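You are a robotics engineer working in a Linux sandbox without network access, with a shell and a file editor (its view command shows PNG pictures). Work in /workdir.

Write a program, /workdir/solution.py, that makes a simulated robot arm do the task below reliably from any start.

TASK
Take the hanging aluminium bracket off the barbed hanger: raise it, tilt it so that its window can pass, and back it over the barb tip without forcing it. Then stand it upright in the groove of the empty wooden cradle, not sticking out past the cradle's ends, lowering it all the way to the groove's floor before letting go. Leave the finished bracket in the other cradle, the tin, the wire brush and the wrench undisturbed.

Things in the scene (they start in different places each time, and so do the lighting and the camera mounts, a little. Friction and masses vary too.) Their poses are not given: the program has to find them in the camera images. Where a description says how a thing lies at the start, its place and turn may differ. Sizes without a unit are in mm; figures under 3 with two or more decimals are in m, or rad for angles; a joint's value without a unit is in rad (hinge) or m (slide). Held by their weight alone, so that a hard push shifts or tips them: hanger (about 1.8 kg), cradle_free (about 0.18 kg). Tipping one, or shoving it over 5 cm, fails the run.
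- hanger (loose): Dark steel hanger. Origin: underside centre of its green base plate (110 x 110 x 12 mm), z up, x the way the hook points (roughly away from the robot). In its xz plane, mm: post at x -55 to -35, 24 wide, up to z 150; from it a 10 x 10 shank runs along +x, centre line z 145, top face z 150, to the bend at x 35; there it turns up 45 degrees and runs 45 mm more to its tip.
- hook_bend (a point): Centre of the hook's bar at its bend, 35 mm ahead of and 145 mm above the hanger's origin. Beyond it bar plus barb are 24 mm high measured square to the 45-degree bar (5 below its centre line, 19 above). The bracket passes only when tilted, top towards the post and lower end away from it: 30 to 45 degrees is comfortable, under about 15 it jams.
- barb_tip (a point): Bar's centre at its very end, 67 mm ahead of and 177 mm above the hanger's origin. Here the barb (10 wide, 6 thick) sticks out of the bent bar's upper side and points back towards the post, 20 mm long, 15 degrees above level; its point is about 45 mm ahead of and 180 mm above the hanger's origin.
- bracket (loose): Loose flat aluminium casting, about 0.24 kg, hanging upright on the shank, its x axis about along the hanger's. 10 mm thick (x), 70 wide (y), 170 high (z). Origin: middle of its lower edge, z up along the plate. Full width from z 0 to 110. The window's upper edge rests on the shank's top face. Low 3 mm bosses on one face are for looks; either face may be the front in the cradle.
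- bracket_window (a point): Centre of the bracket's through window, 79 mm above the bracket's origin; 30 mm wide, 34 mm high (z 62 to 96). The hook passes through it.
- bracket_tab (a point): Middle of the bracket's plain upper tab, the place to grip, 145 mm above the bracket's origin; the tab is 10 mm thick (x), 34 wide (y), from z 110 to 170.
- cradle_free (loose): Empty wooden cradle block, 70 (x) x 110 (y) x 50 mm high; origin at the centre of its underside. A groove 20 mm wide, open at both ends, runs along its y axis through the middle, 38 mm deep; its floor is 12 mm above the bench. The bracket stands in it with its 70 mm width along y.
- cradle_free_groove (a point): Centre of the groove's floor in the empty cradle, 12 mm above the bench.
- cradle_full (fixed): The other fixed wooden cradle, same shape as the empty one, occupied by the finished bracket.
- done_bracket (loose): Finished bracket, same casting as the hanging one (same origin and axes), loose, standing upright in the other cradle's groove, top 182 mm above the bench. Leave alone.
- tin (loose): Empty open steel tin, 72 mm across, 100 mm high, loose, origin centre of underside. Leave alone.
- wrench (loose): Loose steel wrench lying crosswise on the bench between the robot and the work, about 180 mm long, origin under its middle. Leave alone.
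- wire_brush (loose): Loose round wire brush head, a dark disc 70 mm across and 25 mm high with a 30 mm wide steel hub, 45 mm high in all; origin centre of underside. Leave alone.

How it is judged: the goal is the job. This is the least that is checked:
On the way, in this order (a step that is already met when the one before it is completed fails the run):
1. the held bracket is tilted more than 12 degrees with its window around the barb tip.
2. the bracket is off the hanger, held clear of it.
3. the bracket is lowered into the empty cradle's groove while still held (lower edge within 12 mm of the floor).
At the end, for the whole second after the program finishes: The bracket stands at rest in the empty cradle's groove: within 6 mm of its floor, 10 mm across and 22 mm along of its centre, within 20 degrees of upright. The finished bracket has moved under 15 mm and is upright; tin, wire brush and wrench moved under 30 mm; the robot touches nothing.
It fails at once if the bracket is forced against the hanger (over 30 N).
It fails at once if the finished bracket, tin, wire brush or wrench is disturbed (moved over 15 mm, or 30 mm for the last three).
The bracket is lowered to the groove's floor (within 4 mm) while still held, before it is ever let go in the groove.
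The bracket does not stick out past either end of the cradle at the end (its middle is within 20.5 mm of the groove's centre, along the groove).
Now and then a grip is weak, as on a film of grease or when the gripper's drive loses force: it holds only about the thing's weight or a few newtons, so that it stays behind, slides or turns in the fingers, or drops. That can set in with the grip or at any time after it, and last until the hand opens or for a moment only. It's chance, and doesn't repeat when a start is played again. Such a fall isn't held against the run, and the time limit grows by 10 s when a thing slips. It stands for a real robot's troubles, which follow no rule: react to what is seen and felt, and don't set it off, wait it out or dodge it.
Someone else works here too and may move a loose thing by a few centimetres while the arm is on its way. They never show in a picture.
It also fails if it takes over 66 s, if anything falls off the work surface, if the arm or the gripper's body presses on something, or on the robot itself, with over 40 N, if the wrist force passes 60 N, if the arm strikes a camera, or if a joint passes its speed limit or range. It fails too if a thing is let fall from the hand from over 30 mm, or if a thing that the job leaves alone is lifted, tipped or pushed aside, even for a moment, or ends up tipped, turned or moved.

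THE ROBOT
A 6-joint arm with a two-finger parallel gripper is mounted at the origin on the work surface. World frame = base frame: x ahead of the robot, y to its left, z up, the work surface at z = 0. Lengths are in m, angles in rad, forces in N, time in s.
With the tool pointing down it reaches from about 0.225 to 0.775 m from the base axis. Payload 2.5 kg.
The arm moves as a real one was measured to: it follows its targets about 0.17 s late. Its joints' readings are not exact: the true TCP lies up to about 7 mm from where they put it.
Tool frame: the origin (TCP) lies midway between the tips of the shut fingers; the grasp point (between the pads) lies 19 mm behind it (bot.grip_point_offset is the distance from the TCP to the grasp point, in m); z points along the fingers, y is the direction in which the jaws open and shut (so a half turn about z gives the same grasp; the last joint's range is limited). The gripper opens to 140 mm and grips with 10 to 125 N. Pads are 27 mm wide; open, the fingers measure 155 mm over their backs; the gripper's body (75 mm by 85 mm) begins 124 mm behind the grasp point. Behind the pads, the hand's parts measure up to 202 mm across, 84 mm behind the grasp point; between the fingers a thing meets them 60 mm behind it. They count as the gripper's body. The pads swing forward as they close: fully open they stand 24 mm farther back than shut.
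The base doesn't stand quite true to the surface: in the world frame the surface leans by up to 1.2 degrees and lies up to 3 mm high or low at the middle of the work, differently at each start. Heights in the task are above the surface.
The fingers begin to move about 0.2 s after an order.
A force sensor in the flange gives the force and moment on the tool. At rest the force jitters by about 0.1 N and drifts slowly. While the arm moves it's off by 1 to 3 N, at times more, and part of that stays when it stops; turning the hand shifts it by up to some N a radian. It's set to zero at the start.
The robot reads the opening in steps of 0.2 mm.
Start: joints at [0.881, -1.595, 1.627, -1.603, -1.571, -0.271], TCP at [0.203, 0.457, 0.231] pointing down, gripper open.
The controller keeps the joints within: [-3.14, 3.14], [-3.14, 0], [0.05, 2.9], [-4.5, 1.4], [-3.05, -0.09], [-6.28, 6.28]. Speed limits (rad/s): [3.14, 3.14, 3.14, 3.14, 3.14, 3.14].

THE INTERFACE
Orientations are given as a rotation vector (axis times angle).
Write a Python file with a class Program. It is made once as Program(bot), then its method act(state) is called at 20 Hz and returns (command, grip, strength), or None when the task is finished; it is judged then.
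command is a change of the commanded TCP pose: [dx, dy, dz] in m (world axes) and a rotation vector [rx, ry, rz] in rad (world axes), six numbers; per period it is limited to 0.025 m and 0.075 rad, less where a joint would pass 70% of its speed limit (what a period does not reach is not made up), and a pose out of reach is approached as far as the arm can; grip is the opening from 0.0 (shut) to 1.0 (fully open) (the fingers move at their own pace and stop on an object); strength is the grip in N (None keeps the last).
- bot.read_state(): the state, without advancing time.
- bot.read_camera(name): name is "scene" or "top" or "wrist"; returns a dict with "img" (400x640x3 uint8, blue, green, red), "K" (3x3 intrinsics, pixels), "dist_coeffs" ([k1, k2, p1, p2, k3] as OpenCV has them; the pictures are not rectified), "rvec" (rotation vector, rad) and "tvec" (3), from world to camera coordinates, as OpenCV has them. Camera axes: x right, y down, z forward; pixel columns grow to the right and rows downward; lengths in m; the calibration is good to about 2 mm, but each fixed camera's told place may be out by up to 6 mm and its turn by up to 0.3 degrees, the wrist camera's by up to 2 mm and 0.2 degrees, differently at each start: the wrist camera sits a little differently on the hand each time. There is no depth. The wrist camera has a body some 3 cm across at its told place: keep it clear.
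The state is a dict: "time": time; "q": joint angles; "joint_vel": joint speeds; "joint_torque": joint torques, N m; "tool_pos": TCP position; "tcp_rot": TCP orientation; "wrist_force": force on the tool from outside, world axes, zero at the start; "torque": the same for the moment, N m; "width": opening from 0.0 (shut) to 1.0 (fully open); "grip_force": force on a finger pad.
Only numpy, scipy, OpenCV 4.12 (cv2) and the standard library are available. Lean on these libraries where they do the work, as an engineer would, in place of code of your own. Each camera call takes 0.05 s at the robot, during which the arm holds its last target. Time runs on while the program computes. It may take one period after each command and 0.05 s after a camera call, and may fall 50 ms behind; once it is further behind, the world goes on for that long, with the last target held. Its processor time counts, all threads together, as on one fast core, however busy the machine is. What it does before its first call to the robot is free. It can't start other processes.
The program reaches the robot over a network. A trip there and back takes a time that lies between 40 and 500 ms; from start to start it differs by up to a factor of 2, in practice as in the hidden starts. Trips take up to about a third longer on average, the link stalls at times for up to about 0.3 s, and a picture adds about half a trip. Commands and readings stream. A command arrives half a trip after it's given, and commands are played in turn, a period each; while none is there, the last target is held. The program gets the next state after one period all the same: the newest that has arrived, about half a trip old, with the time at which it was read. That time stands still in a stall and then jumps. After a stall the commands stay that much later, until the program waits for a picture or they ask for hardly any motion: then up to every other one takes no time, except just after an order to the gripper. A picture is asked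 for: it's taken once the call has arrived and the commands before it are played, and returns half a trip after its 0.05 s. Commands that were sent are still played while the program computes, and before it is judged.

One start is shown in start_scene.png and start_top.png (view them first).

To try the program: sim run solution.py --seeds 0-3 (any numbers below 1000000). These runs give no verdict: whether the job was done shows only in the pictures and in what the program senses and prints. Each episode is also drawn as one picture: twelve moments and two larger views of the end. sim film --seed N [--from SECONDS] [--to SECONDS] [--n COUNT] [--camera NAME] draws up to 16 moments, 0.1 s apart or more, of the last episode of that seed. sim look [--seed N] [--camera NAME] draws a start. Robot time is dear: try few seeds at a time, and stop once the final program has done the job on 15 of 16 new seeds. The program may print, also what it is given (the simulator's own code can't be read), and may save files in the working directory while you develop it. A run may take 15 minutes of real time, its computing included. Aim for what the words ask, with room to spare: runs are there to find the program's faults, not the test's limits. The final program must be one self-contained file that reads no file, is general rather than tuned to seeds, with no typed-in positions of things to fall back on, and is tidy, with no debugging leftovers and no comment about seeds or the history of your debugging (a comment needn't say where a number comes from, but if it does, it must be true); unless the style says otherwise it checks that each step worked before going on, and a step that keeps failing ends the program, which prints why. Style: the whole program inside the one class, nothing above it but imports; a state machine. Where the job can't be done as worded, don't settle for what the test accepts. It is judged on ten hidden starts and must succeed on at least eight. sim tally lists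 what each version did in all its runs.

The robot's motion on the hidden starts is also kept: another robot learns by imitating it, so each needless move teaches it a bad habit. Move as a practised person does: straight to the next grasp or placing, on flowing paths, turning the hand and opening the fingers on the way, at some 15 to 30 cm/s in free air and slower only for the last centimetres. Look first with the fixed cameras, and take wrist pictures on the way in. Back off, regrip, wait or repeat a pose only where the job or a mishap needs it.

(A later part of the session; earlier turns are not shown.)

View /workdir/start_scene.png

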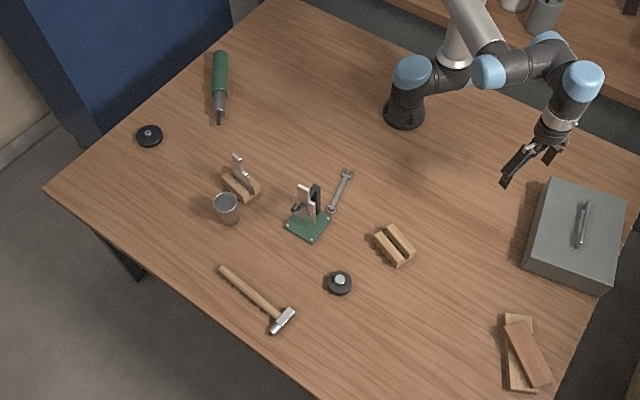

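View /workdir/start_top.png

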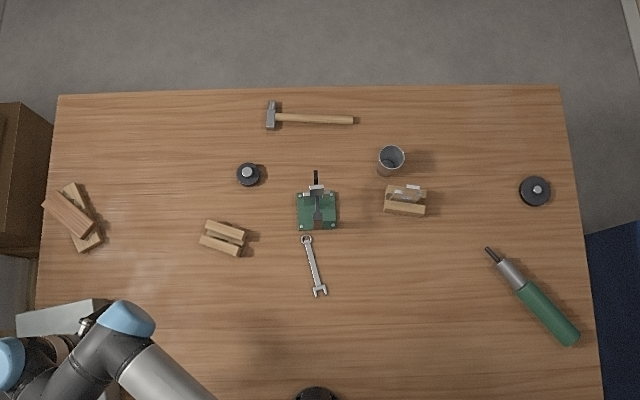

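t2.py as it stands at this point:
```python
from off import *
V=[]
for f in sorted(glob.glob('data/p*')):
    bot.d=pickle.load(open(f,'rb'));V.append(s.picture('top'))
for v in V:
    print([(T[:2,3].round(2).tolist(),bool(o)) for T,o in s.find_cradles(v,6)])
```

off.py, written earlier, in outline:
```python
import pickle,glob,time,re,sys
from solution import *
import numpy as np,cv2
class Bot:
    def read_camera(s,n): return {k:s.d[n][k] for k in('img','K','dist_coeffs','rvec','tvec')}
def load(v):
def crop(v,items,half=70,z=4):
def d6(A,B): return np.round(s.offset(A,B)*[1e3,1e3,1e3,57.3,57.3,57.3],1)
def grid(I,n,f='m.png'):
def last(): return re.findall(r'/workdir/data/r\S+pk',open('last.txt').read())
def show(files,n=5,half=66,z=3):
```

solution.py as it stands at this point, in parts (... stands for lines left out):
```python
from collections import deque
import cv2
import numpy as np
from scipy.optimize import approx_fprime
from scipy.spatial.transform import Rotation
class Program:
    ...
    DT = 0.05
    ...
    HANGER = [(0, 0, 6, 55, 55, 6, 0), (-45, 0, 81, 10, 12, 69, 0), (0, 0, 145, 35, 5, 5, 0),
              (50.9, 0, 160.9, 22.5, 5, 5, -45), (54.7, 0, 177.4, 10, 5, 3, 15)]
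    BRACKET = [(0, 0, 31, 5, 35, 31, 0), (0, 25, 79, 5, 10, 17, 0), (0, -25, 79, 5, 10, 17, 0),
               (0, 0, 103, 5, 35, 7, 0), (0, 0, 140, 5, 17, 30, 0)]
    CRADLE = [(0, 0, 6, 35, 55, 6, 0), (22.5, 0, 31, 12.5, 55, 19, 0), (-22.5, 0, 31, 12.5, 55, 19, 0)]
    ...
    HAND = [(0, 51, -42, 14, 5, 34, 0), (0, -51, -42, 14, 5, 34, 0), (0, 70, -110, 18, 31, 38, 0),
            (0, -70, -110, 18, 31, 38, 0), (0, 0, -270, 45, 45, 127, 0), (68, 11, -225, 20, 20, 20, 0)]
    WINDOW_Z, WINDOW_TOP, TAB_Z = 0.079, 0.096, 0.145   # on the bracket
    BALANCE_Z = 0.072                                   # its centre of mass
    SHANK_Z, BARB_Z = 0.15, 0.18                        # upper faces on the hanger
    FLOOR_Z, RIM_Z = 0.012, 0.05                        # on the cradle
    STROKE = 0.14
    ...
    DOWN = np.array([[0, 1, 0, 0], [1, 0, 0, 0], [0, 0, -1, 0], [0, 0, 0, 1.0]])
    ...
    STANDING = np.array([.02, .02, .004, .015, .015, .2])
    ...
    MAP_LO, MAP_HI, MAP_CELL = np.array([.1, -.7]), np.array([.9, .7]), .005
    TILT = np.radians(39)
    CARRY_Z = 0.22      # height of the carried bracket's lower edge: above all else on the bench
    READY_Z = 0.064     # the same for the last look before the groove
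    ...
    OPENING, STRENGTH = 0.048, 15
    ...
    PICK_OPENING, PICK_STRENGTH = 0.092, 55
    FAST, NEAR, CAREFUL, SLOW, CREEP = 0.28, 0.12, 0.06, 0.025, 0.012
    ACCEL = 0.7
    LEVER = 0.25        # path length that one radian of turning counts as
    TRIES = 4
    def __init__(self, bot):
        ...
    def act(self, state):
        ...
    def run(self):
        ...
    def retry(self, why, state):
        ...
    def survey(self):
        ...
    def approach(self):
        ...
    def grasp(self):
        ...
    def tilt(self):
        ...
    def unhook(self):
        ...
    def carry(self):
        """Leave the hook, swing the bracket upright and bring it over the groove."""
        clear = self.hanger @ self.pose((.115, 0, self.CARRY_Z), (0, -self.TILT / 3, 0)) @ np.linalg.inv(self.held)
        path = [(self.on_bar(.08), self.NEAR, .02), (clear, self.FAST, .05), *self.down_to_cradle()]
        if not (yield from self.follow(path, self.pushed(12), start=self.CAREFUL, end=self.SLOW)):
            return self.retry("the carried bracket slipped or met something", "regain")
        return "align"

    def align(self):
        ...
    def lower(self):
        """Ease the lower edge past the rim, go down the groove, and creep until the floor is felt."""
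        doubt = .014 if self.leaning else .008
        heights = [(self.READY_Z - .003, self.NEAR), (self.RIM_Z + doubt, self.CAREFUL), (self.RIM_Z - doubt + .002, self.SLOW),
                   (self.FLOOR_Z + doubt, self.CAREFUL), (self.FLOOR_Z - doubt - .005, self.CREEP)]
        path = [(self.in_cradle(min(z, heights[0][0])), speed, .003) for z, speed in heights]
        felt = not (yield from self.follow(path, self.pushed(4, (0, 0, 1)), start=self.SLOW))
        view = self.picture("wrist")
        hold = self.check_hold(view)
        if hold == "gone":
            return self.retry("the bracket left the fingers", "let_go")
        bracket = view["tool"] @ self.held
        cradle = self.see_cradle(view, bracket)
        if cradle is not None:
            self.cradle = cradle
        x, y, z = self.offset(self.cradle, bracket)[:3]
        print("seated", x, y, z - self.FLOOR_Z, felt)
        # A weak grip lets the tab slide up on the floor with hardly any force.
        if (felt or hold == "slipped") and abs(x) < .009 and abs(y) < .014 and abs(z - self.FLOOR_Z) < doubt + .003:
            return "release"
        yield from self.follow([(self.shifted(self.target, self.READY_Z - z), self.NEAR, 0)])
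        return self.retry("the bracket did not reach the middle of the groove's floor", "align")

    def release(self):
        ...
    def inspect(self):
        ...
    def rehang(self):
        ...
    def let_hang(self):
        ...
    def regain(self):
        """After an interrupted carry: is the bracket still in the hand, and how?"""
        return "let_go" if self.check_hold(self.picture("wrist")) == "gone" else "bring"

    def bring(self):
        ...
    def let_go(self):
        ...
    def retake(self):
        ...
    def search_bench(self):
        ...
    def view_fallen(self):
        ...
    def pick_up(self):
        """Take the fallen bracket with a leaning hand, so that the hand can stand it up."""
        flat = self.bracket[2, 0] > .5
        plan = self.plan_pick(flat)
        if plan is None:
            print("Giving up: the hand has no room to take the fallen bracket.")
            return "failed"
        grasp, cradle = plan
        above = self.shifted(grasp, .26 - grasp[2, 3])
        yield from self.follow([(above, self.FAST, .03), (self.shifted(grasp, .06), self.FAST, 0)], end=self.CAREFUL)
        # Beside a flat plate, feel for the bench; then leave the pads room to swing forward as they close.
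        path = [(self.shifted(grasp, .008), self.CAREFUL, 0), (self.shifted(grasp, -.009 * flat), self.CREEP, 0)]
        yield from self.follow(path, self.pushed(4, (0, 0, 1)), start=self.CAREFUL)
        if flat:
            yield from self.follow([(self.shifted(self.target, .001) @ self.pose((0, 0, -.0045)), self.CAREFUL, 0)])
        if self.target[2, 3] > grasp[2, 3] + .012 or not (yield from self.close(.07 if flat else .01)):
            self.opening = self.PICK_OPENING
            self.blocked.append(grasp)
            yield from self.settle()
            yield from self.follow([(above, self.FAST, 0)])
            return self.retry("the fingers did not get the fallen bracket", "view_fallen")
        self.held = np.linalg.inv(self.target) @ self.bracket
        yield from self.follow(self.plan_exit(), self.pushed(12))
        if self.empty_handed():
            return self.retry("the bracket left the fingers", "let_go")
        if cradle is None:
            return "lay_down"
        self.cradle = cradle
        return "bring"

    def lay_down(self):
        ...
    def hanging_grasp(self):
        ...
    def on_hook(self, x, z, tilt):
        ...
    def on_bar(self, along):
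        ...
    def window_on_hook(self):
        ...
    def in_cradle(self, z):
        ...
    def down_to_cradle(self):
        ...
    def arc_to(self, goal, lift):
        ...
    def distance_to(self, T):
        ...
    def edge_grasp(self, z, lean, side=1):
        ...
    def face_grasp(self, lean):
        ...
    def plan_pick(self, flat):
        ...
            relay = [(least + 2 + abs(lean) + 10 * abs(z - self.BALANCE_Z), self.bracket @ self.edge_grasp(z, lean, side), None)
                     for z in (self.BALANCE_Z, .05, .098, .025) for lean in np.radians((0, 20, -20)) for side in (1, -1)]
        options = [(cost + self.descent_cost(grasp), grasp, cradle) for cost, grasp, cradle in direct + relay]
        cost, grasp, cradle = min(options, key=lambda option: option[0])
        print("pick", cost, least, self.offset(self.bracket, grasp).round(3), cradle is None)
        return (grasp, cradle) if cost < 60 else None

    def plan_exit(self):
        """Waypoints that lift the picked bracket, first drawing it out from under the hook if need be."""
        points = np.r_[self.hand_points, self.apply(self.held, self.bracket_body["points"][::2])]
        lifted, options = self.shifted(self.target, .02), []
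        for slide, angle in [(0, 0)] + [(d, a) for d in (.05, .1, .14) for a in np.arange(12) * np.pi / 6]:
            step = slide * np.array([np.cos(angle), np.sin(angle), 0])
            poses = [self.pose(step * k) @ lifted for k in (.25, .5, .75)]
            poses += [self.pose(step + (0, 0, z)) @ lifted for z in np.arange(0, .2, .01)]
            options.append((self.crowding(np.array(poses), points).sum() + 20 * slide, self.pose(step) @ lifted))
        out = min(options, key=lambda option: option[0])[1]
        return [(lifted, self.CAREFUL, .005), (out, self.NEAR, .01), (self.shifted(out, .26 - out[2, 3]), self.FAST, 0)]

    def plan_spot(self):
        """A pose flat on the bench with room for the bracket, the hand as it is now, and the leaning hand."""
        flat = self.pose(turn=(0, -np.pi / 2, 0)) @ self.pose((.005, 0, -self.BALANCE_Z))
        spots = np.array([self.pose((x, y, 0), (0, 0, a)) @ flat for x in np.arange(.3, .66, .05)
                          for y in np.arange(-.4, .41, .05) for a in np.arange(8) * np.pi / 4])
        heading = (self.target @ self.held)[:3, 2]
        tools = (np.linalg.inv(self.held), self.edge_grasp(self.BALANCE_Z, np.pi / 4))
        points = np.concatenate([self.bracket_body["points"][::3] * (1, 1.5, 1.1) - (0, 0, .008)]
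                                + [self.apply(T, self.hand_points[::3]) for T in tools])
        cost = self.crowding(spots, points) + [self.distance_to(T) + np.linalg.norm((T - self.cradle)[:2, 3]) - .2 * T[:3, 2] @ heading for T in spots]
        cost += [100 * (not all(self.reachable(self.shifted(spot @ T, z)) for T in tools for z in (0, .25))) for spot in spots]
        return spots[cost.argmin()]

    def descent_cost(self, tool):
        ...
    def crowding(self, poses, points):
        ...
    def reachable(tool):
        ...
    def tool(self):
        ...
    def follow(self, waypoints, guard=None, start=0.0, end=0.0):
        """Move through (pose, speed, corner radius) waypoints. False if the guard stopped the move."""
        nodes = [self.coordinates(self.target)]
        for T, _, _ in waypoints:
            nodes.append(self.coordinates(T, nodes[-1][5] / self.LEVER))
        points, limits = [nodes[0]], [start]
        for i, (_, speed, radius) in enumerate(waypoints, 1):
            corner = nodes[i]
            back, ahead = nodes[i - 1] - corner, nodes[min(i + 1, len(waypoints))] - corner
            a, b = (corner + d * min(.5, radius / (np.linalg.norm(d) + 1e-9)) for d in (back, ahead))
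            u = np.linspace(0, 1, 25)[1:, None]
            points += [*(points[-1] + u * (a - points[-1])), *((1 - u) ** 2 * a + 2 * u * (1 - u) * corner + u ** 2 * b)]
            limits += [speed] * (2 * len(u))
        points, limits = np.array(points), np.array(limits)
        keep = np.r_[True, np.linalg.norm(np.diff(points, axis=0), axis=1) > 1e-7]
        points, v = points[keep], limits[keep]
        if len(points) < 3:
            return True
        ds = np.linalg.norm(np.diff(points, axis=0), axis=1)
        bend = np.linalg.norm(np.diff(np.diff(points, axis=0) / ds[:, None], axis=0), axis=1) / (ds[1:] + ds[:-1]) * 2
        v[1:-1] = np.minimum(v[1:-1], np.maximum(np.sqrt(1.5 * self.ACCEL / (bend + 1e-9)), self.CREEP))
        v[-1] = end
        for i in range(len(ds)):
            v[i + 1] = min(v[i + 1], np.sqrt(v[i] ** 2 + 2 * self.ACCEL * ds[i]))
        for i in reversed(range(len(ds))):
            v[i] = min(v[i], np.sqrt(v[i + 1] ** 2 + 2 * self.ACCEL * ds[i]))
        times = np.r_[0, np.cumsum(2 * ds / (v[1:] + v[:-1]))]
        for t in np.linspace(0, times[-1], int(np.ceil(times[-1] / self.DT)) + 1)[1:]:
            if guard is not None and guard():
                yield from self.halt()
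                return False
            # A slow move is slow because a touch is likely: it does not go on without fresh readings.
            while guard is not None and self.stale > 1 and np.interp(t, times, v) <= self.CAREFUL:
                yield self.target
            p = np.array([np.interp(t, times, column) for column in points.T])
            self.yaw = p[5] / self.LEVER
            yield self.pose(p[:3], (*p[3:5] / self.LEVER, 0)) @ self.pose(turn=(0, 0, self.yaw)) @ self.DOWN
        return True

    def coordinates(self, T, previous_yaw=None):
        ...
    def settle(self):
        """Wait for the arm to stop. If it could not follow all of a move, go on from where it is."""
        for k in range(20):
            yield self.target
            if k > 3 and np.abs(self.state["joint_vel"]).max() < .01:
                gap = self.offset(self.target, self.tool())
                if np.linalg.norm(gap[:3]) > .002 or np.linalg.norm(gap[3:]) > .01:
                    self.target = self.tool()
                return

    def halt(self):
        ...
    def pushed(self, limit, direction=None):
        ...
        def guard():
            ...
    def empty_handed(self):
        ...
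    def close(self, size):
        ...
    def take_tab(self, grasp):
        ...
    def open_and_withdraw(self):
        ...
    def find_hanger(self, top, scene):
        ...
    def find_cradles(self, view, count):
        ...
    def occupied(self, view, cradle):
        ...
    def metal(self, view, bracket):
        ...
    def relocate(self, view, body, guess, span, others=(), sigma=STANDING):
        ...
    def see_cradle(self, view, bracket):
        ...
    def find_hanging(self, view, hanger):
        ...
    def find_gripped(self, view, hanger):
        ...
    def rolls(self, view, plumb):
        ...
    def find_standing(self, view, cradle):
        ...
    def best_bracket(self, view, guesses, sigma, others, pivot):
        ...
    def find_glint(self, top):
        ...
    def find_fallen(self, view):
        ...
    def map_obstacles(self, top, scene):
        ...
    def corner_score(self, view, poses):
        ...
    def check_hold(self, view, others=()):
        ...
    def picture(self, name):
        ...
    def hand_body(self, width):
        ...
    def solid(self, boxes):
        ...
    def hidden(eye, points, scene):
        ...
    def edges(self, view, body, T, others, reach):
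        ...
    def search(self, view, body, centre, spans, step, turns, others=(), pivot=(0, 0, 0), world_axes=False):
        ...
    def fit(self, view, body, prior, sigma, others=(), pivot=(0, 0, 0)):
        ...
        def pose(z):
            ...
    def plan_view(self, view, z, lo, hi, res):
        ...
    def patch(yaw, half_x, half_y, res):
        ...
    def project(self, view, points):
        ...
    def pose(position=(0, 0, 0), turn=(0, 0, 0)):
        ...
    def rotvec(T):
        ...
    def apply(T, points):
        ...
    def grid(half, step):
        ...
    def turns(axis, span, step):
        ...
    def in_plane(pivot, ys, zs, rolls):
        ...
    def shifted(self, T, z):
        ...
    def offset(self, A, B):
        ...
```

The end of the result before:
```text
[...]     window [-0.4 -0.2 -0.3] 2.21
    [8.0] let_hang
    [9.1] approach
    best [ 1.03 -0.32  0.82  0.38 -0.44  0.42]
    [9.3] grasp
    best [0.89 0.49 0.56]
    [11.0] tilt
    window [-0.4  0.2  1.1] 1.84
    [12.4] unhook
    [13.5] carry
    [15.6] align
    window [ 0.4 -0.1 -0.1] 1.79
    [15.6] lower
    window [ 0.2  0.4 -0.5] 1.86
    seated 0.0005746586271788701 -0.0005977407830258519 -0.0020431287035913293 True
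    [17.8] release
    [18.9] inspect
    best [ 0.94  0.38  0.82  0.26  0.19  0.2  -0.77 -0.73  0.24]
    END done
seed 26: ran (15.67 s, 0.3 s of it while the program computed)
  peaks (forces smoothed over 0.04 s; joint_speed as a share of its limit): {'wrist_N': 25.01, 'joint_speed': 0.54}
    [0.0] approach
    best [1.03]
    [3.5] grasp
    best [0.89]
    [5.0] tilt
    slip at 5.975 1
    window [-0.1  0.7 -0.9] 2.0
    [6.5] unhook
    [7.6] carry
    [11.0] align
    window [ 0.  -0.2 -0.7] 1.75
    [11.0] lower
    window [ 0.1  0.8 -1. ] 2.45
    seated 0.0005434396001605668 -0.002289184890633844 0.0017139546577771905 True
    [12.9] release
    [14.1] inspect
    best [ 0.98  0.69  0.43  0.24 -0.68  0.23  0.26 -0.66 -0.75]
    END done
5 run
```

```bash
cd /workdir; sim film --seed 15 --from 19 --to 28.5 --n 12; cp $(ls -t pics/part* | head -1) m.png; sed -i 's/(v,6)/(v,12)/' t2.py; python3 t2.py | grep -vc True
```

View /workdir/m.png

```text
picture: /workdir/pics/part_1_15.png
3
```

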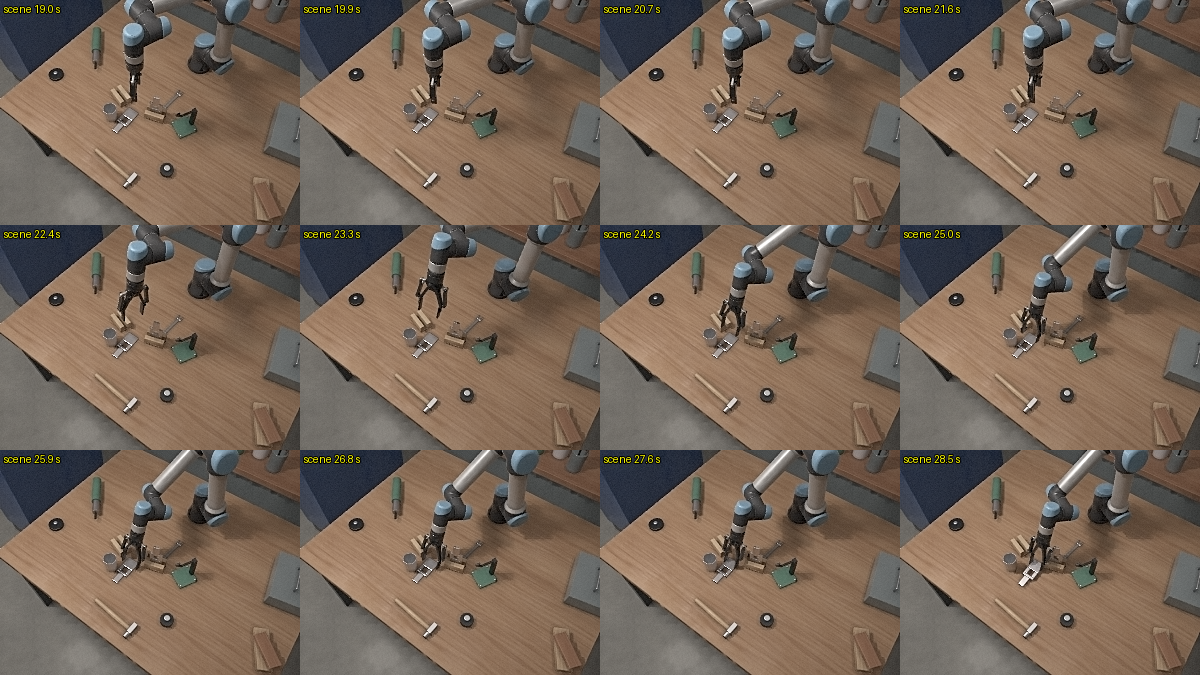

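```bash
cd /workdir; python3 - <<'E'
import re
s=open('/workdir/solution.py').read()
def rep(a,b):
    global s
    assert s.count(a)==1,(a,s.count(a));s=s.replace(a,b)
def between(a,b,new):
    global s
    i=s.index(a);j=s.index(b,i);s=s[:i]+new+s[j:]
s=re.sub(r' +print\("(seated|pick|best|glint|fallen|window)".*\n','',s)
between("    def plan_exit","    def plan_spot",'''    def plan_exit(self):
        """Waypoints that lift the picked bracket, first drawing it out from under the hook if it lies there."""
        plate = self.apply(self.held, self.bracket_body["points"][::2])
        x, y, _ = self.apply(np.linalg.inv(self.hanger) @ self.target, plate).T
        out = lifted = self.shifted(self.target, .02)
        if ((abs(x - .018) < .065) & (abs(y) < .02)).any():
            options = []
            for slide in (.04, .08, .12, .16):
                for angle in np.arange(12) * np.pi / 6:
                    step = slide * np.array([np.cos(angle), np.sin(angle), 0])
                    shifts = [step * k for k in np.arange(.2, 1, .2)] + [step + (0, 0, z) for z in np.arange(0, .2, .02)]
                    poses = np.array([self.pose(shift) @ lifted for shift in shifts])
                    cost = self.crowding(poses, np.r_[self.hand_points, plate]).sum() + 20 * slide
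                    options.append((cost, self.pose(step) @ lifted))
            out = min(options, key=lambda option: option[0])[1]
        return [(lifted, self.CAREFUL, .005), (out, self.CAREFUL, .01), (self.shifted(out, .26 - out[2, 3]), self.FAST, 0)]

''')
rep('''        yield from self.follow(self.plan_exit(), self.pushed(12))
        if self.empty_handed():
            return self.retry("the bracket left the fingers", "let_go")
''','''        lifted = yield from self.follow(self.plan_exit(), self.pushed(9))
        if self.empty_handed():
            return self.retry("the bracket left the fingers", "let_go")
        if not lifted:
            print("Giving up: the fallen bracket is caught on something.")
            return "failed"
''')
rep("(self.shifted(grasp, .008), self.CAREFUL, 0), (self.shifted(grasp, -.009 * flat)","(self.shifted(grasp, .006), .7 * self.CAREFUL, 0), (self.shifted(grasp, -.009 * flat)")
rep('''        felt = not (yield from self.follow(path, self.pushed(4, (0, 0, 1)), start=self.SLOW))
        view = self.picture("wrist")
''','''        unloaded = np.median(self.forces, axis=0)[2]
        stopped = not (yield from self.follow(path, self.pushed(4, (0, 0, 1)), start=self.SLOW))
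        view = self.picture("wrist")
        felt = stopped and self.bot.read_state()["wrist_force"][2] > unloaded + 1.5
''')
rep("self.pushed(12), start=self.CAREFUL, end=self.SLOW","self.pushed(10), start=self.CAREFUL, end=self.SLOW")
rep('''        """After an interrupted carry: is the bracket still in the hand, and how?"""
        return "let_go" if self.check_hold(self.picture("wrist")) == "gone" else "bring"
''','''        """After an interrupted carry: is the bracket still in the hand, and is it free of the hook?"""
        if self.check_hold(self.picture("wrist")) == "gone":
            return "let_go"
        window = self.apply(np.linalg.inv(self.hanger) @ self.target @ self.held, (0, 0, self.WINDOW_Z))
        return "rehang" if np.linalg.norm(window - (.062, 0, self.BARB_Z)) < .018 else "bring"
''')
rep('''            if guard is not None and guard():
                yield from self.halt()
                return False
''','')
rep('''                yield self.target
            p = np''','''                yield self.target
            if guard is not None and guard():
                yield from self.halt()
                return False
            p = np''')
open('/workdir/solution.py','w').write(s)
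E
python3 - <<'E'
import sys;sys.path.insert(0,'/workdir')
from off import *
import os
o=[]
for f in sorted(glob.glob('/workdir/data/r*'))[12:]:
    l,P=pickle.load(open(f,'rb'));ix=[i for i,x in enumerate(l) if x[2]=='lower']
    if len(ix)<25:continue
    i=ix[0];j=i
    while j<len(l)-1 and l[j][2]=='lower':j+=1
    if j-i<20 or j+2>=len(l):continue
    F=np.array([x[0]['wrist_force'][2] for x in l]);r=np.median(F[i-3:i+1]);o.append((round(max(F[i:j-3]-r),1),round(F[j+1]-r,1)))
print(np.array(o).T)
E
cat solution.py; awk 'length>135' solution.py | wc -l
```

```text
[[32.6  0.8  1.9  0.9  1.7  1.3  1.4  1.6  1.7  1.5 12.2  1.1  0.8  1.   1.6  1.6  1.6  1.8]
 [ 9.7  8.5  8.1  8.1  7.5  6.7  5.   9.5 10.8  5.9  3.9  6.1  7.3  6.9  7.3  5.9  8.6  8.7]]
from collections import deque

import cv2
import numpy as np
from scipy.optimize import approx_fprime
from scipy.spatial.transform import Rotation


class Program:
    """Takes the bracket off the barbed hanger and stands it in the empty cradle.

    A state machine. A state is a method that returns the name of the next state; while it moves
    the arm it yields one tool pose per period.
      The job:  survey, approach, grasp, tilt, unhook, carry, align, lower, release, inspect.
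      Mishaps:  rehang, let_hang, regain, bring, let_go, retake, search_bench, view_fallen, pick_up, lay_down.
    Poses are 4x4 matrices; units are m, rad, N and s.
    """

    DT = 0.05

    # Bodies as boxes: centre and half sizes in mm, pitch in degrees.
    HANGER = [(0, 0, 6, 55, 55, 6, 0), (-45, 0, 81, 10, 12, 69, 0), (0, 0, 145, 35, 5, 5, 0),
              (50.9, 0, 160.9, 22.5, 5, 5, -45), (54.7, 0, 177.4, 10, 5, 3, 15)]
    BRACKET = [(0, 0, 31, 5, 35, 31, 0), (0, 25, 79, 5, 10, 17, 0), (0, -25, 79, 5, 10, 17, 0),
               (0, 0, 103, 5, 35, 7, 0), (0, 0, 140, 5, 17, 30, 0)]
    CRADLE = [(0, 0, 6, 35, 55, 6, 0), (22.5, 0, 31, 12.5, 55, 19, 0), (-22.5, 0, 31, 12.5, 55, 19, 0)]
    # The hand opened to PICK_OPENING: pads, links, body with wrist, camera.
    HAND = [(0, 51, -42, 14, 5, 34, 0), (0, -51, -42, 14, 5, 34, 0), (0, 70, -110, 18, 31, 38, 0),
            (0, -70, -110, 18, 31, 38, 0), (0, 0, -270, 45, 45, 127, 0), (68, 11, -225, 20, 20, 20, 0)]
    WINDOW_Z, WINDOW_TOP, TAB_Z = 0.079, 0.096, 0.145   # on the bracket
    BALANCE_Z = 0.072                                   # its centre of mass
    SHANK_Z, BARB_Z = 0.15, 0.18                        # upper faces on the hanger
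    FLOOR_Z, RIM_Z = 0.012, 0.05                        # on the cradle
    STROKE = 0.14

    # Tool pointing down with its jaws along x.
    DOWN = np.array([[0, 1, 0, 0], [1, 0, 0, 0], [0, 0, -1, 0], [0, 0, 0, 1.0]])
    # How far a thing standing on the bench may be from its guessed pose (x, y, z, turns).
    STANDING = np.array([.02, .02, .004, .015, .015, .2])
    # Corners and cell size of the obstacle map.
    MAP_LO, MAP_HI, MAP_CELL = np.array([.1, -.7]), np.array([.9, .7]), .005

    TILT = np.radians(39)
    CARRY_Z = 0.22      # height of the carried bracket's lower edge: above all else on the bench
    READY_Z = 0.064     # the same for the last look before the groove
    # Holding the tab: ample for the weight, yet it slides before the wrist is overloaded.
    OPENING, STRENGTH = 0.048, 15
    # Taking a fallen bracket from the bench.
    PICK_OPENING, PICK_STRENGTH = 0.092, 55
    FAST, NEAR, CAREFUL, SLOW, CREEP = 0.28, 0.12, 0.06, 0.025, 0.012
    ACCEL = 0.7
    LEVER = 0.25        # path length that one radian of turning counts as
    TRIES = 4

    def __init__(self, bot):
        self.bot = bot
        self.hanger_body, self.bracket_body, self.cradle_body = map(self.solid, (self.HANGER, self.BRACKET, self.CRADLE))
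        self.hand_points = np.concatenate([self.grid(np.divide(box[3:6], 1000), .02) + np.divide(box[:3], 1000) for box in self.HAND])
        self.hanger = self.bracket = self.cradle = None     # poses in the world
        self.held = None                                    # bracket's pose in the tool frame
        self.leaning = False                                # taken from the bench by a leaning hand, not by the tab
        self.set_down = False                               # let go only after reaching the groove's floor
        self.laid_down = False                              # a fallen bracket was already moved to a free spot
        self.mount = None                                   # tool's pose in the wrist camera's frame
        self.camera_shift = np.zeros(3)                     # correction of that camera's told place
        self.home = self.first_view = None                  # start pose, first top picture
        self.fixed_views = None                             # pictures taken after a fall
        self.bodies = self.heights = None                   # obstacles: known bodies, and a map of the rest
        self.blocked = []                                   # grasps of a fallen bracket that failed
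        self.glint = None                                   # rough place and long axis of a fallen bracket
        self.opening, self.strength = self.STROKE, self.STRENGTH
        self.yaw = 0.0                                      # the hand's turn, not wrapped
        self.forces = deque(maxlen=4)
        self.stale = 0                                      # periods without a new reading
        self.failures = {}
        self.state = self.target = None
        self.machine = self.run()

    def act(self, state):
        self.stale = self.stale + 1 if self.state and state["time"] == self.state["time"] else 0
        self.state = state
        self.forces.append(np.array(state["wrist_force"]))
        if self.target is None:
            self.home = self.target = self.tool()
        goal = next(self.machine, None)
        if goal is None:
            return None
        command = np.r_[goal[:3, 3] - self.target[:3, 3], self.rotvec(goal @ np.linalg.inv(self.target))]
        self.target = goal
        return command, self.opening / self.STROKE, self.strength

    def run(self):
        name = "survey"
        while name not in ("done", "failed"):
            outcome = getattr(self, name)()
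            name = outcome if isinstance(outcome, str) else (yield from outcome)

    def retry(self, why, state):
        """Names the state that deals with a mishap, or gives up if it keeps happening."""
        self.failures[why] = self.failures.get(why, 0) + 1
        if self.failures[why] >= self.TRIES:
            print(f"Giving up: {why}, {self.TRIES} times.")
            return "failed"
        print(f"{self.state['time']:.1f} s: {why}")
        return state

    # ---------------------------------------------------------------- states of the job

    def survey(self):
        """Find the hanger and the empty cradle with the fixed cameras."""
        top, scene = self.picture("top"), self.picture("scene")
        camera = self.bot.read_camera("wrist")
        self.mount = self.pose(camera["tvec"], camera["rvec"]) @ self.tool()
        cradles = self.find_cradles(top, 3)
        self.first_view, self.hanger = top, self.find_hanger(top, scene)
        self.cradle = next((T for T, occupied in cradles if not occupied), None)
        if self.hanger is None or self.cradle is None:
            return self.retry("hanger or empty cradle not found", "survey")
        self.bracket = self.hanger @ self.pose((0, 0, self.SHANK_Z - self.WINDOW_TOP))
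        return "approach"

    def approach(self):
        """Bring the hand just above the tab and measure hanger and bracket with the wrist camera."""
        self.opening, self.strength, self.leaning = self.OPENING, self.STRENGTH, False
        yield from self.follow(self.arc_to(self.shifted(self.hanging_grasp(), .066), .04), end=self.SLOW)
        view = self.picture("wrist")
        hanger = self.relocate(view, self.hanger_body, self.hanger, .054)
        bracket = None if hanger is None else self.find_hanging(view, hanger)
        if bracket is None:
            return self.retry("no bracket seen on the hanger", "search_bench")
        self.hanger, self.bracket = hanger, bracket
        return "grasp"

    def grasp(self):
        """Straddle the tab, close, and measure how the bracket sits in the hand."""
        if not (yield from self.take_tab(self.hanging_grasp())):
            return self.retry("the fingers did not get the tab", "let_hang")
        view = self.picture("wrist")
        hanger = self.relocate(view, self.hanger_body, self.hanger, .012, [(self.bracket_body, self.bracket)])
        bracket = None if hanger is None else self.find_gripped(view, hanger)
        if bracket is None:
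            return self.retry("the gripped bracket was not seen on the hook", "let_hang")
        # The tab lies midway between the pads, so what it seems to be off by is the camera's error.
        held = np.linalg.inv(view["tool"]) @ bracket
        error = np.array([0, self.apply(held, (0, 0, self.TAB_Z))[1], 0])
        self.camera_shift -= error
        self.held = self.pose(-error) @ held
        self.hanger = self.pose(-view["tool"][:3, :3] @ error) @ hanger
        return "tilt"

    def tilt(self):
        """Raise the bracket off the shank, tilt it on the way to the bend, and see that it came along."""
        x, z, along = self.window_on_hook()
        if along > .015:    # it came to rest on the barb after a slip
            path = [(self.on_hook(x, z + .004, .15), self.CAREFUL, .004), (self.on_bar(along), self.NEAR, 0)]
        else:
            path = [(self.on_hook(min(x, .02), .144, .05), self.CAREFUL, .008),
                    (self.on_hook((min(x, .02) + .03) / 2, .146, self.TILT / 2), self.FAST, .02),
                    (self.on_bar(.002), self.FAST, 0)]
        if not (yield from self.follow(path, self.pushed(9), end=self.SLOW)):
            return self.retry("the bracket snagged while being tilted", "rehang")
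        if self.check_hold(self.picture("wrist"), [(self.hanger_body, self.hanger)]) != "firm":
            return self.retry("the bracket slipped on the hook", "rehang")
        return "unhook"

    def unhook(self):
        """Back the window along the bar and over the barb."""
        path = [(self.on_bar(.058), self.CAREFUL, 0)]
        if not (yield from self.follow(path, self.pushed(5), start=self.SLOW, end=self.CAREFUL)):
            return self.retry("the bracket caught on the barb or slipped", "rehang")
        return "carry"

    def carry(self):
        """Leave the hook, swing the bracket upright and bring it over the groove."""
        clear = self.hanger @ self.pose((.115, 0, self.CARRY_Z), (0, -self.TILT / 3, 0)) @ np.linalg.inv(self.held)
        path = [(self.on_bar(.08), self.NEAR, .02), (clear, self.FAST, .05), *self.down_to_cradle()]
        if not (yield from self.follow(path, self.pushed(10), start=self.CAREFUL, end=self.SLOW)):
            return self.retry("the carried bracket slipped or met something", "regain")
        return "align"

    def align(self):
        """Measure the held bracket and the cradle below it in one wrist picture."""
        view = self.picture("wrist")
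        if self.check_hold(view) == "gone":
            return self.retry("the bracket left the fingers", "let_go")
        cradle = self.see_cradle(view, view["tool"] @ self.held)
        if cradle is None:
            return self.retry("the cradle was not seen under the bracket", "bring")
        self.cradle = cradle
        return "lower"

    def lower(self):
        """Ease the lower edge past the rim, go down the groove, and creep until the floor is felt."""
        doubt = .014 if self.leaning else .008
        heights = [(self.READY_Z - .003, self.NEAR), (self.RIM_Z + doubt, self.CAREFUL), (self.RIM_Z - doubt + .002, self.SLOW),
                   (self.FLOOR_Z + doubt, self.CAREFUL), (self.FLOOR_Z - doubt - .005, self.CREEP)]
        path = [(self.in_cradle(min(z, heights[0][0])), speed, .003) for z, speed in heights]
        unloaded = np.median(self.forces, axis=0)[2]
        stopped = not (yield from self.follow(path, self.pushed(4, (0, 0, 1)), start=self.SLOW))
        view = self.picture("wrist")
        felt = stopped and self.bot.read_state()["wrist_force"][2] > unloaded + 1.5
        hold = self.check_hold(view)
        if hold == "gone":
            return self.retry("the bracket left the fingers", "let_go")
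        bracket = view["tool"] @ self.held
        cradle = self.see_cradle(view, bracket)
        if cradle is not None:
            self.cradle = cradle
        x, y, z = self.offset(self.cradle, bracket)[:3]
        # A weak grip lets the tab slide up on the floor with hardly any force.
        if (felt or hold == "slipped") and abs(x) < .009 and abs(y) < .014 and abs(z - self.FLOOR_Z) < doubt + .003:
            return "release"
        yield from self.follow([(self.shifted(self.target, self.READY_Z - z), self.NEAR, 0)])
        return self.retry("the bracket did not reach the middle of the groove's floor", "align")

    def release(self):
        """Open the fingers and draw the hand back."""
        self.set_down = True
        yield from self.open_and_withdraw()
        return "inspect"

    def inspect(self):
        """See that the bracket stands within the groove's ends."""
        view = self.picture("wrist")
        cradle = self.see_cradle(view, self.cradle @ self.pose((0, 0, self.FLOOR_Z)))
        cradle = self.cradle if cradle is None else cradle
        bracket = self.find_standing(view, cradle)
        if bracket is None:
            return self.retry("no bracket seen in the groove", "search_bench")
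        self.cradle, self.bracket = cradle, bracket
        if self.set_down and abs(self.offset(cradle, bracket)[1]) < .018:
            return "done"
        return self.retry("the bracket is in the groove but was not set down in its middle", "retake")

    # ---------------------------------------------------------------- states for mishaps

    def rehang(self):
        """Take the bracket back down the bar and upright, to just above its rest on the shank."""
        if self.check_hold(self.picture("wrist"), [(self.hanger_body, self.hanger)]) != "gone":
            along = self.window_on_hook()[2]
            path = [(self.on_hook(.012, .136, 0), self.FAST, 0)]
            if along > -.012:
                back = self.pose(self.hanger[:3, :3] @ (1, 0, 1) * -max(along, 0) * .5 ** .5) @ self.target
                path = [(back, self.CAREFUL, .005), (self.on_hook(.022, .142, self.TILT / 2), self.FAST, .02)] + path
            yield from self.follow(path, self.pushed(10))
        return "let_hang"

    def let_hang(self):
        """Leave the bracket to the hook and rise for a fresh grip."""
        if self.held is not None:
            x, _, along = self.window_on_hook()
            rest = self.BARB_Z if along > .015 else self.SHANK_Z
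            self.bracket = self.hanger @ self.pose((min(x, .025), 0, rest - self.WINDOW_TOP))
        yield from self.open_and_withdraw()
        return "approach"

    def regain(self):
        """After an interrupted carry: is the bracket still in the hand, and is it free of the hook?"""
        if self.check_hold(self.picture("wrist")) == "gone":
            return "let_go"
        window = self.apply(np.linalg.inv(self.hanger) @ self.target @ self.held, (0, 0, self.WINDOW_Z))
        return "rehang" if np.linalg.norm(window - (.062, 0, self.BARB_Z)) < .018 else "bring"

    def bring(self):
        """Carry the held bracket from wherever it is to above the groove."""
        if self.distance_to(self.in_cradle(0)) > .05:
< truncated lines 269-794 >
...         if occupied:
                self.bodies += [(self.cradle_body, T), (self.bracket_body, T @ self.pose((0, 0, self.FLOOR_Z)))]
        masks = []
        for view in (top, scene):
            odd = np.log(view["smooth"] / (cv2.medianBlur(view["img"], 61) + 25.0))
            mask = (abs(odd[..., 0] - odd[..., 2]) > .13) | (abs(odd[..., 1] - odd[..., 2]) > .1) | (odd.mean(-1) > .13)
            masks.append(cv2.dilate(cv2.morphologyEx(mask.astype(np.uint8), cv2.MORPH_OPEN, np.ones((2, 2))), np.ones((3, 3))))
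        known = np.zeros_like(masks[0])
        for body, T in self.bodies + [(self.bracket_body, self.bracket)]:
            T = self.search(top, body, T, (.012, .012, .012 * (body is self.bracket_body)), .003, [np.zeros(3)])
            cv2.fillConvexPoly(known, cv2.convexHull(np.rint(self.project(top, self.apply(T, body["points"]))).astype(np.int32)), 1)
        masks[0][cv2.dilate(known, np.ones((7, 7))) > 0] = 0
        heights = 0
        for z in np.arange(.01, .2, .01):
            a, b = (self.plan_view(dict(view, img=mask), z, self.MAP_LO, self.MAP_HI, self.MAP_CELL) > 1.5
                    for view, mask in zip((top, scene), masks))
            heights = np.maximum(heights, (a & b) * z)
        self.heights = cv2.dilate(heights, np.ones((3, 3)))

    def corner_score(self, view, poses):
        """Seen end on, the bracket is told by its corners: how strongly four of them show at each pose."""
        corners = np.array([(x, *c) for c in ((.035, 0), (-.035, .11), (.035, .11), (.017, .17), (-.017, .17))
                            for x in (-.002, .002)])
        side = np.sign(view["tool"][:3, 0] @ poses[0, :3, 1])
        world = corners * (1, side, 1) @ poses[:, :3, :3].transpose(0, 2, 1) + poses[:, None, :3, 3]
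        # From beside the plate the near lower corner shows, from above it the far shoulder.
        beside = side * ((view["eye"] - poses[:, :3, 3]) * poses[:, :3, 1]).sum(1) > .035
        world = np.concatenate([np.where(beside[:, None, None], world[:, :2], world[:, 2:4]), world[:, 4:]], 1)
        across = -cv2.remap(view["grain"], self.project(view, world).astype(np.float32), None, cv2.INTER_LINEAR)[..., 0]
        return np.maximum(across, 0).sum(1) / 2

    def check_hold(self, view, others=()):
        """Says "firm", "slipped" or "gone"; after a slip, updates the bracket's pose in the hand."""
        if self.empty_handed():
            return "gone"
        expected = view["tool"] @ self.held
        if self.leaning:
            pads, jaw_axis = np.linalg.inv(self.held)[:3, 3], abs(self.held[1, :3]).argmax()
            sigma = np.r_[np.full(3, .003), .01 + .04 * np.eye(3)[jaw_axis]]
            turned = self.search(view, self.bracket_body, expected, (.004, .008, .008), .002, self.turns(jaw_axis, 24, 2), others, pads)
            (T, agreement), (moved, moved_agreement) = (self.fit(view, self.bracket_body, T, sigma, others, pads) for T in (expected, turned))
            self.held = np.linalg.inv(view["tool"]) @ (moved if moved_agreement > agreement + .15 else T)
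            return "firm"
        pads = np.array([0, 0, self.TAB_Z])
        slips, y, z, roll = self.in_plane(pads, np.arange(-5, 6) * .001, np.arange(-26, 18) * .0015, np.arange(-14, 15) * .02)
        score = self.corner_score(view, expected @ slips) - 150 * abs(y) - 4 * abs(roll) - np.minimum(100 * abs(z), .3)
        T, _ = self.fit(view, self.bracket_body, expected @ slips[score.argmax()], (.0005, .0005, .002, .01, .002, .002), others, pads)
        window = self.apply(np.linalg.inv(expected) @ T, (0, 0, self.WINDOW_Z)) - (0, 0, self.WINDOW_Z)
        if np.linalg.norm(window) < .004:
            return "firm"
        self.held = np.linalg.inv(view["tool"]) @ T
        return "slipped"

    # ---------------------------------------------------------------- pictures and edge models

    def picture(self, name):
        view = dict(self.bot.read_camera(name))
        view["T"] = self.pose(view["tvec"], view["rvec"])
        view["hand"] = []
        if name == "wrist":
            view["tool"] = np.linalg.inv(view["T"]) @ self.mount
            view["T"] = view["T"] @ self.pose(-view["tool"][:3, :3] @ self.camera_shift)
            view["hand"] = [(self.hand_body(self.state["width"]), view["tool"])]
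        view["eye"] = np.linalg.inv(view["T"])[:3, 3]
        view["smooth"] = cv2.GaussianBlur(view["img"].astype(np.float32), (3, 3), .6) + 25
        # Per pixel: the doubled angle of the colour gradient as a vector, of length 1 on a strong edge.
        tint = cv2.transform(cv2.log(view["smooth"]), 2 * np.eye(3) - 1 / 3)
        gx, gy = (cv2.Sobel(tint, -1, *d, scale=.125) for d in ((1, 0), (0, 1)))
        xx, xy, yy = (cv2.transform(g, np.ones((1, 3)) / 3) for g in (gx * gx, gx * gy, gy * gy))
        view["grain"] = cv2.GaussianBlur(cv2.merge([xx - yy, 2 * xy]) / (xx + yy + .003)[..., None], (5, 5), .8)
        return view

    def hand_body(self, width):
        """Boxes that cover the gripper's body, pads and links, in the tool frame."""
        half, back = width * self.STROKE / 2, .024 * width ** 2
        boxes = [((-.015, 0, -.17), (.025, .045, .028))]
        for side in (-1, 1):
            boxes += [((0, side * (half + .0065), -.034 - back), (.015, .006, .035)),
                      ((0, side * (half + .046), -.1 - back), (.022, .037, .045))]
        return dict(frames=np.array([self.pose(c) for c, _ in boxes]), halves=np.array([h for _, h in boxes]))

    def solid(self, boxes):
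        """A body made of boxes, with points every 4 mm on its outer edges, grouped in short runs."""
        boxes = np.array(boxes, float)
        frames = np.array([self.pose(b[:3] / 1000, (0, np.radians(b[6]), 0)) for b in boxes])
        halves = boxes[:, 3:6] / 1000
        points, tangents, runs = [], [], []
        for F, half in zip(frames, halves):
            for axis in range(3):
                along, u, v = np.roll(np.eye(3), -axis, 0)
                n = max(2, round(half[axis] / .002))
                line = np.outer((np.arange(n) + .5) / n * 2 - 1, along * half)
                corners = np.array([u + v, u - v, -u - v, v - u])
                for corner in corners:
                    p = line + corner * half
                    probes = self.apply(F, p[:, None] + corners * 2e-4)
                    filled = np.any([(abs(self.apply(np.linalg.inv(G), probes)) < h).all(-1)
                                     for G, h in zip(frames, halves)], 0)
                    p = self.apply(F, p[filled.sum(1) == 1])
                    runs += list(len(points) + np.arange(len(p)) // 4)
                    points += list(p)
                    tangents += [F[:3, axis]] * len(p)
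        return dict(frames=frames, halves=halves, points=np.array(points), tangents=np.array(tangents), runs=np.array(runs))

    @staticmethod
    def hidden(eye, points, scene):
        """Which points the (body, pose) pairs of the scene hide from the eye."""
        inverse = np.linalg.inv(np.concatenate([T @ body["frames"] for body, T in scene]))
        halves = np.concatenate([body["halves"] for body, _ in scene]) - 1e-4
        origin = inverse[:, :3, :3] @ eye + inverse[:, :3, 3]
        rays = (points - eye) @ inverse[:, :3, :3].transpose(0, 2, 1) + 1e-12
        a, b = (-halves - origin)[:, None] / rays, (halves - origin)[:, None] / rays
        near, far = np.minimum(a, b).max(-1), np.maximum(a, b).min(-1)
        return ((near < far) & (near < 1) & (far > 0)).any(0)

    def edges(self, view, body, T, others, reach):
        """Per visible run of edge: middle, normal in the picture, weight, and contrast along the normal."""
        world = self.apply(T, body["points"])
        uv = self.project(view, world)
        inside = ((uv > 4) & (uv < np.array(view["img"].shape[1::-1]) - 5)).all(1)
        seen = inside & ~self.hidden(view["eye"], world, [(body, T), *others, *view["hand"]])
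        if seen.sum() < 8:
            return None
        along = self.project(view, world[seen] + body["tangents"][seen] @ T[:3, :3].T * .004) - uv[seen]
        length = np.linalg.norm(along, axis=1) + 1e-9
        normal = along[:, ::-1] * (1, -1) / length[:, None]
        grid = uv[seen, None] + np.arange(-reach - .5, reach + .75, .5)[:, None] * normal[:, None]
        profile = cv2.remap(view["smooth"], grid.astype(np.float32), None, cv2.INTER_LINEAR, borderMode=cv2.BORDER_REPLICATE)
        _, first, count = np.unique(body["runs"][seen], return_index=True, return_counts=True)
        middle, normal, profile, length = ((np.add.reduceat(x, first).T / count).T
                                           for x in (body["points"][seen], normal, profile, length))
        slope = (profile[:, 2:] - profile[:, :-2]) / profile.mean(1, keepdims=True)
        contrast = np.linalg.norm(2 * slope - slope.mean(-1, keepdims=True), axis=-1) / 3 ** .5
        return middle, normal, np.sqrt(np.minimum(length * count / 10, 1)), contrast

    def search(self, view, body, centre, spans, step, turns, others=(), pivot=(0, 0, 0), world_axes=False):
        """The pose, on a grid of shifts and turns about the centre, whose edges best match the picture."""
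        shifts = self.grid(np.round(np.divide(spans, step)) * step, step)
        if world_axes:
            turns = turns @ centre[:3, :3]
        else:
            shifts = shifts @ centre[:3, :3].T
        best, best_score = centre, -np.inf
        for turn in turns:
            T = centre @ self.pose(pivot, turn) @ self.pose(np.negative(pivot))
            found = self.edges(view, body, T, others, 1)
            if found is None:
                continue
            points, normal, weight, _ = found
            uv = self.project(view, self.apply(T, points) + shifts[:, None]).astype(np.float32)
            grain = cv2.remap(view["grain"], uv, None, cv2.INTER_LINEAR).reshape(len(shifts), -1)
            wanted = np.c_[normal[:, 0] ** 2 - normal[:, 1] ** 2, 2 * normal.prod(1)] * weight[:, None] ** 2
            score = grain @ wanted.ravel() / (weight ** 2).sum()
            if score.max() > best_score:
                best, best_score = self.pose(shifts[score.argmax()]) @ T, score.max()
        return best

    def fit(self, view, body, prior, sigma, others=(), pivot=(0, 0, 0)):
        """Lay the body's edges on the picture's, within about sigma of the prior. Also the share that agrees."""
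        def pose(z):
            return prior @ self.pose(z[:3] * sigma[:3] + pivot, z[3:] * sigma[3:]) @ self.pose(np.negative(pivot))

        z, agreement = np.zeros(6), 0.0
        for reach in (4, 3, 2, 2):
            found = self.edges(view, body, pose(z), others, reach)
            if found is None:
                return prior, 0.0
            points, normal, weight, contrast = found
            steps = np.arange(-reach, reach + .25, .5)[1:-1]
            left, mid, right = contrast[:, :-2], contrast[:, 1:-1], contrast[:, 2:]
            merit = ((mid >= left) & (mid > right)) * np.sqrt(np.minimum(mid, .3)) * np.exp(-(steps / reach) ** 2)
            k = merit.argmax(1)
            left, mid, right = (c[np.arange(len(k)), k] for c in (left, mid, right))
            miss = steps[k] + np.clip(.25 * (right - left) / np.maximum(2 * mid - left - right, 1e-6), -.25, .25)
            trust = (merit.max(1) > 0) * np.clip((mid - .015) / .06, 0, 1)
            J = approx_fprime(z, lambda x: (self.project(view, self.apply(pose(x), points)) * normal).sum(1), 1e-4)
            goal, error = J @ z + miss, miss
            for _ in range(6):      # reweighted least squares with a Cauchy loss
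                W = (weight * trust / .4) ** 2 / (1 + (4 * error / reach) ** 2)
                z = np.linalg.solve(J.T * W @ J + np.eye(6), J.T * W @ goal)
                error = goal - J @ z
            agreement = np.average(trust * np.exp(-error ** 2), weights=weight)
        return pose(z), agreement

    def plan_view(self, view, z, lo, hi, res):
        """The picture resampled on the level plane at height z: rows along x, columns along y."""
        x, y = np.meshgrid(np.arange(lo[0], hi[0], res), np.arange(lo[1], hi[1], res), indexing="ij")
        uv = self.project(view, np.stack([x, y, np.full_like(x, z)], -1)).astype(np.float32)
        return cv2.remap(view["img"], uv, None, cv2.INTER_LINEAR, borderMode=cv2.BORDER_REPLICATE).astype(np.float32) + 1

    @staticmethod
    def patch(yaw, half_x, half_y, res):
        """Mask of a turned rectangle for plan views."""
        n = round(.1 / res)
        x, y = np.mgrid[-n:n + 1, -n:n + 1] * res
        u, v = x * np.cos(yaw) + y * np.sin(yaw), y * np.cos(yaw) - x * np.sin(yaw)
        return (np.clip((half_x - abs(u)) / res + .5, 0, 1) * np.clip((half_y - abs(v)) / res + .5, 0, 1)).astype(np.float32)

    def project(self, view, points):
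        """Pixels of world points, with radial distortion; far quicker than cv2.projectPoints on big grids."""
        p = self.apply(view["T"], points)
        x, y = (p[..., i] / np.maximum(p[..., 2], 1e-3) for i in (0, 1))
        r2 = np.minimum(x * x + y * y, 2)
        K, k = view["K"], view["dist_coeffs"]
        scale = 1 + r2 * (k[0] + r2 * (k[1] + r2 * k[4]))
        return np.stack([x * scale * K[0][0] + K[0][2], y * scale * K[1][1] + K[1][2]], -1)

    # ---------------------------------------------------------------- pose arithmetic

    @staticmethod
    def pose(position=(0, 0, 0), turn=(0, 0, 0)):
        T = np.eye(4)
        T[:3, :3], T[:3, 3] = cv2.Rodrigues(np.array(turn, float))[0], position
        return T

    @staticmethod
    def rotvec(T):
        return cv2.Rodrigues(T[:3, :3])[0].ravel()

    @staticmethod
    def apply(T, points):
        return np.asarray(points) @ T[:3, :3].T + T[:3, 3]

    @staticmethod
    def grid(half, step):
        """Points that fill a box of these half sizes, at most a step apart."""
        axes = [np.linspace(-h, h, 1 + int(np.ceil(2 * h / step - 1e-6))) for h in half]
        return np.stack(np.meshgrid(*axes), -1).reshape(-1, 3)

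    @staticmethod
    def turns(axis, span, step):
        """Rotation vectors about one axis, from -span to span degrees."""
        return np.outer(np.radians(np.arange(-span, span + step / 2, step)), np.eye(3)[axis])

    @staticmethod
    def in_plane(pivot, ys, zs, rolls):
        """Every combination of shifts and turns about the pivot within the yz plane, with its y, z and turn."""
        y, z, roll = (grid.ravel() for grid in np.meshgrid(ys, zs, rolls))
        moves = np.tile(np.eye(4), (len(y), 1, 1))
        moves[:, :3, :3] = Rotation.from_rotvec(np.outer(roll, (1, 0, 0))).as_matrix()
        moves[:, :3, 3] = np.c_[0 * y, y, z] + pivot - moves[:, :3, :3] @ pivot
        return moves, y, z, roll

    def shifted(self, T, z):
        return self.pose((0, 0, z)) @ T

    def offset(self, A, B):
        """B seen from A, as position and rotation vector."""
        D = np.linalg.inv(A) @ B
        return np.r_[D[:3, 3], self.rotvec(D)]
5
```

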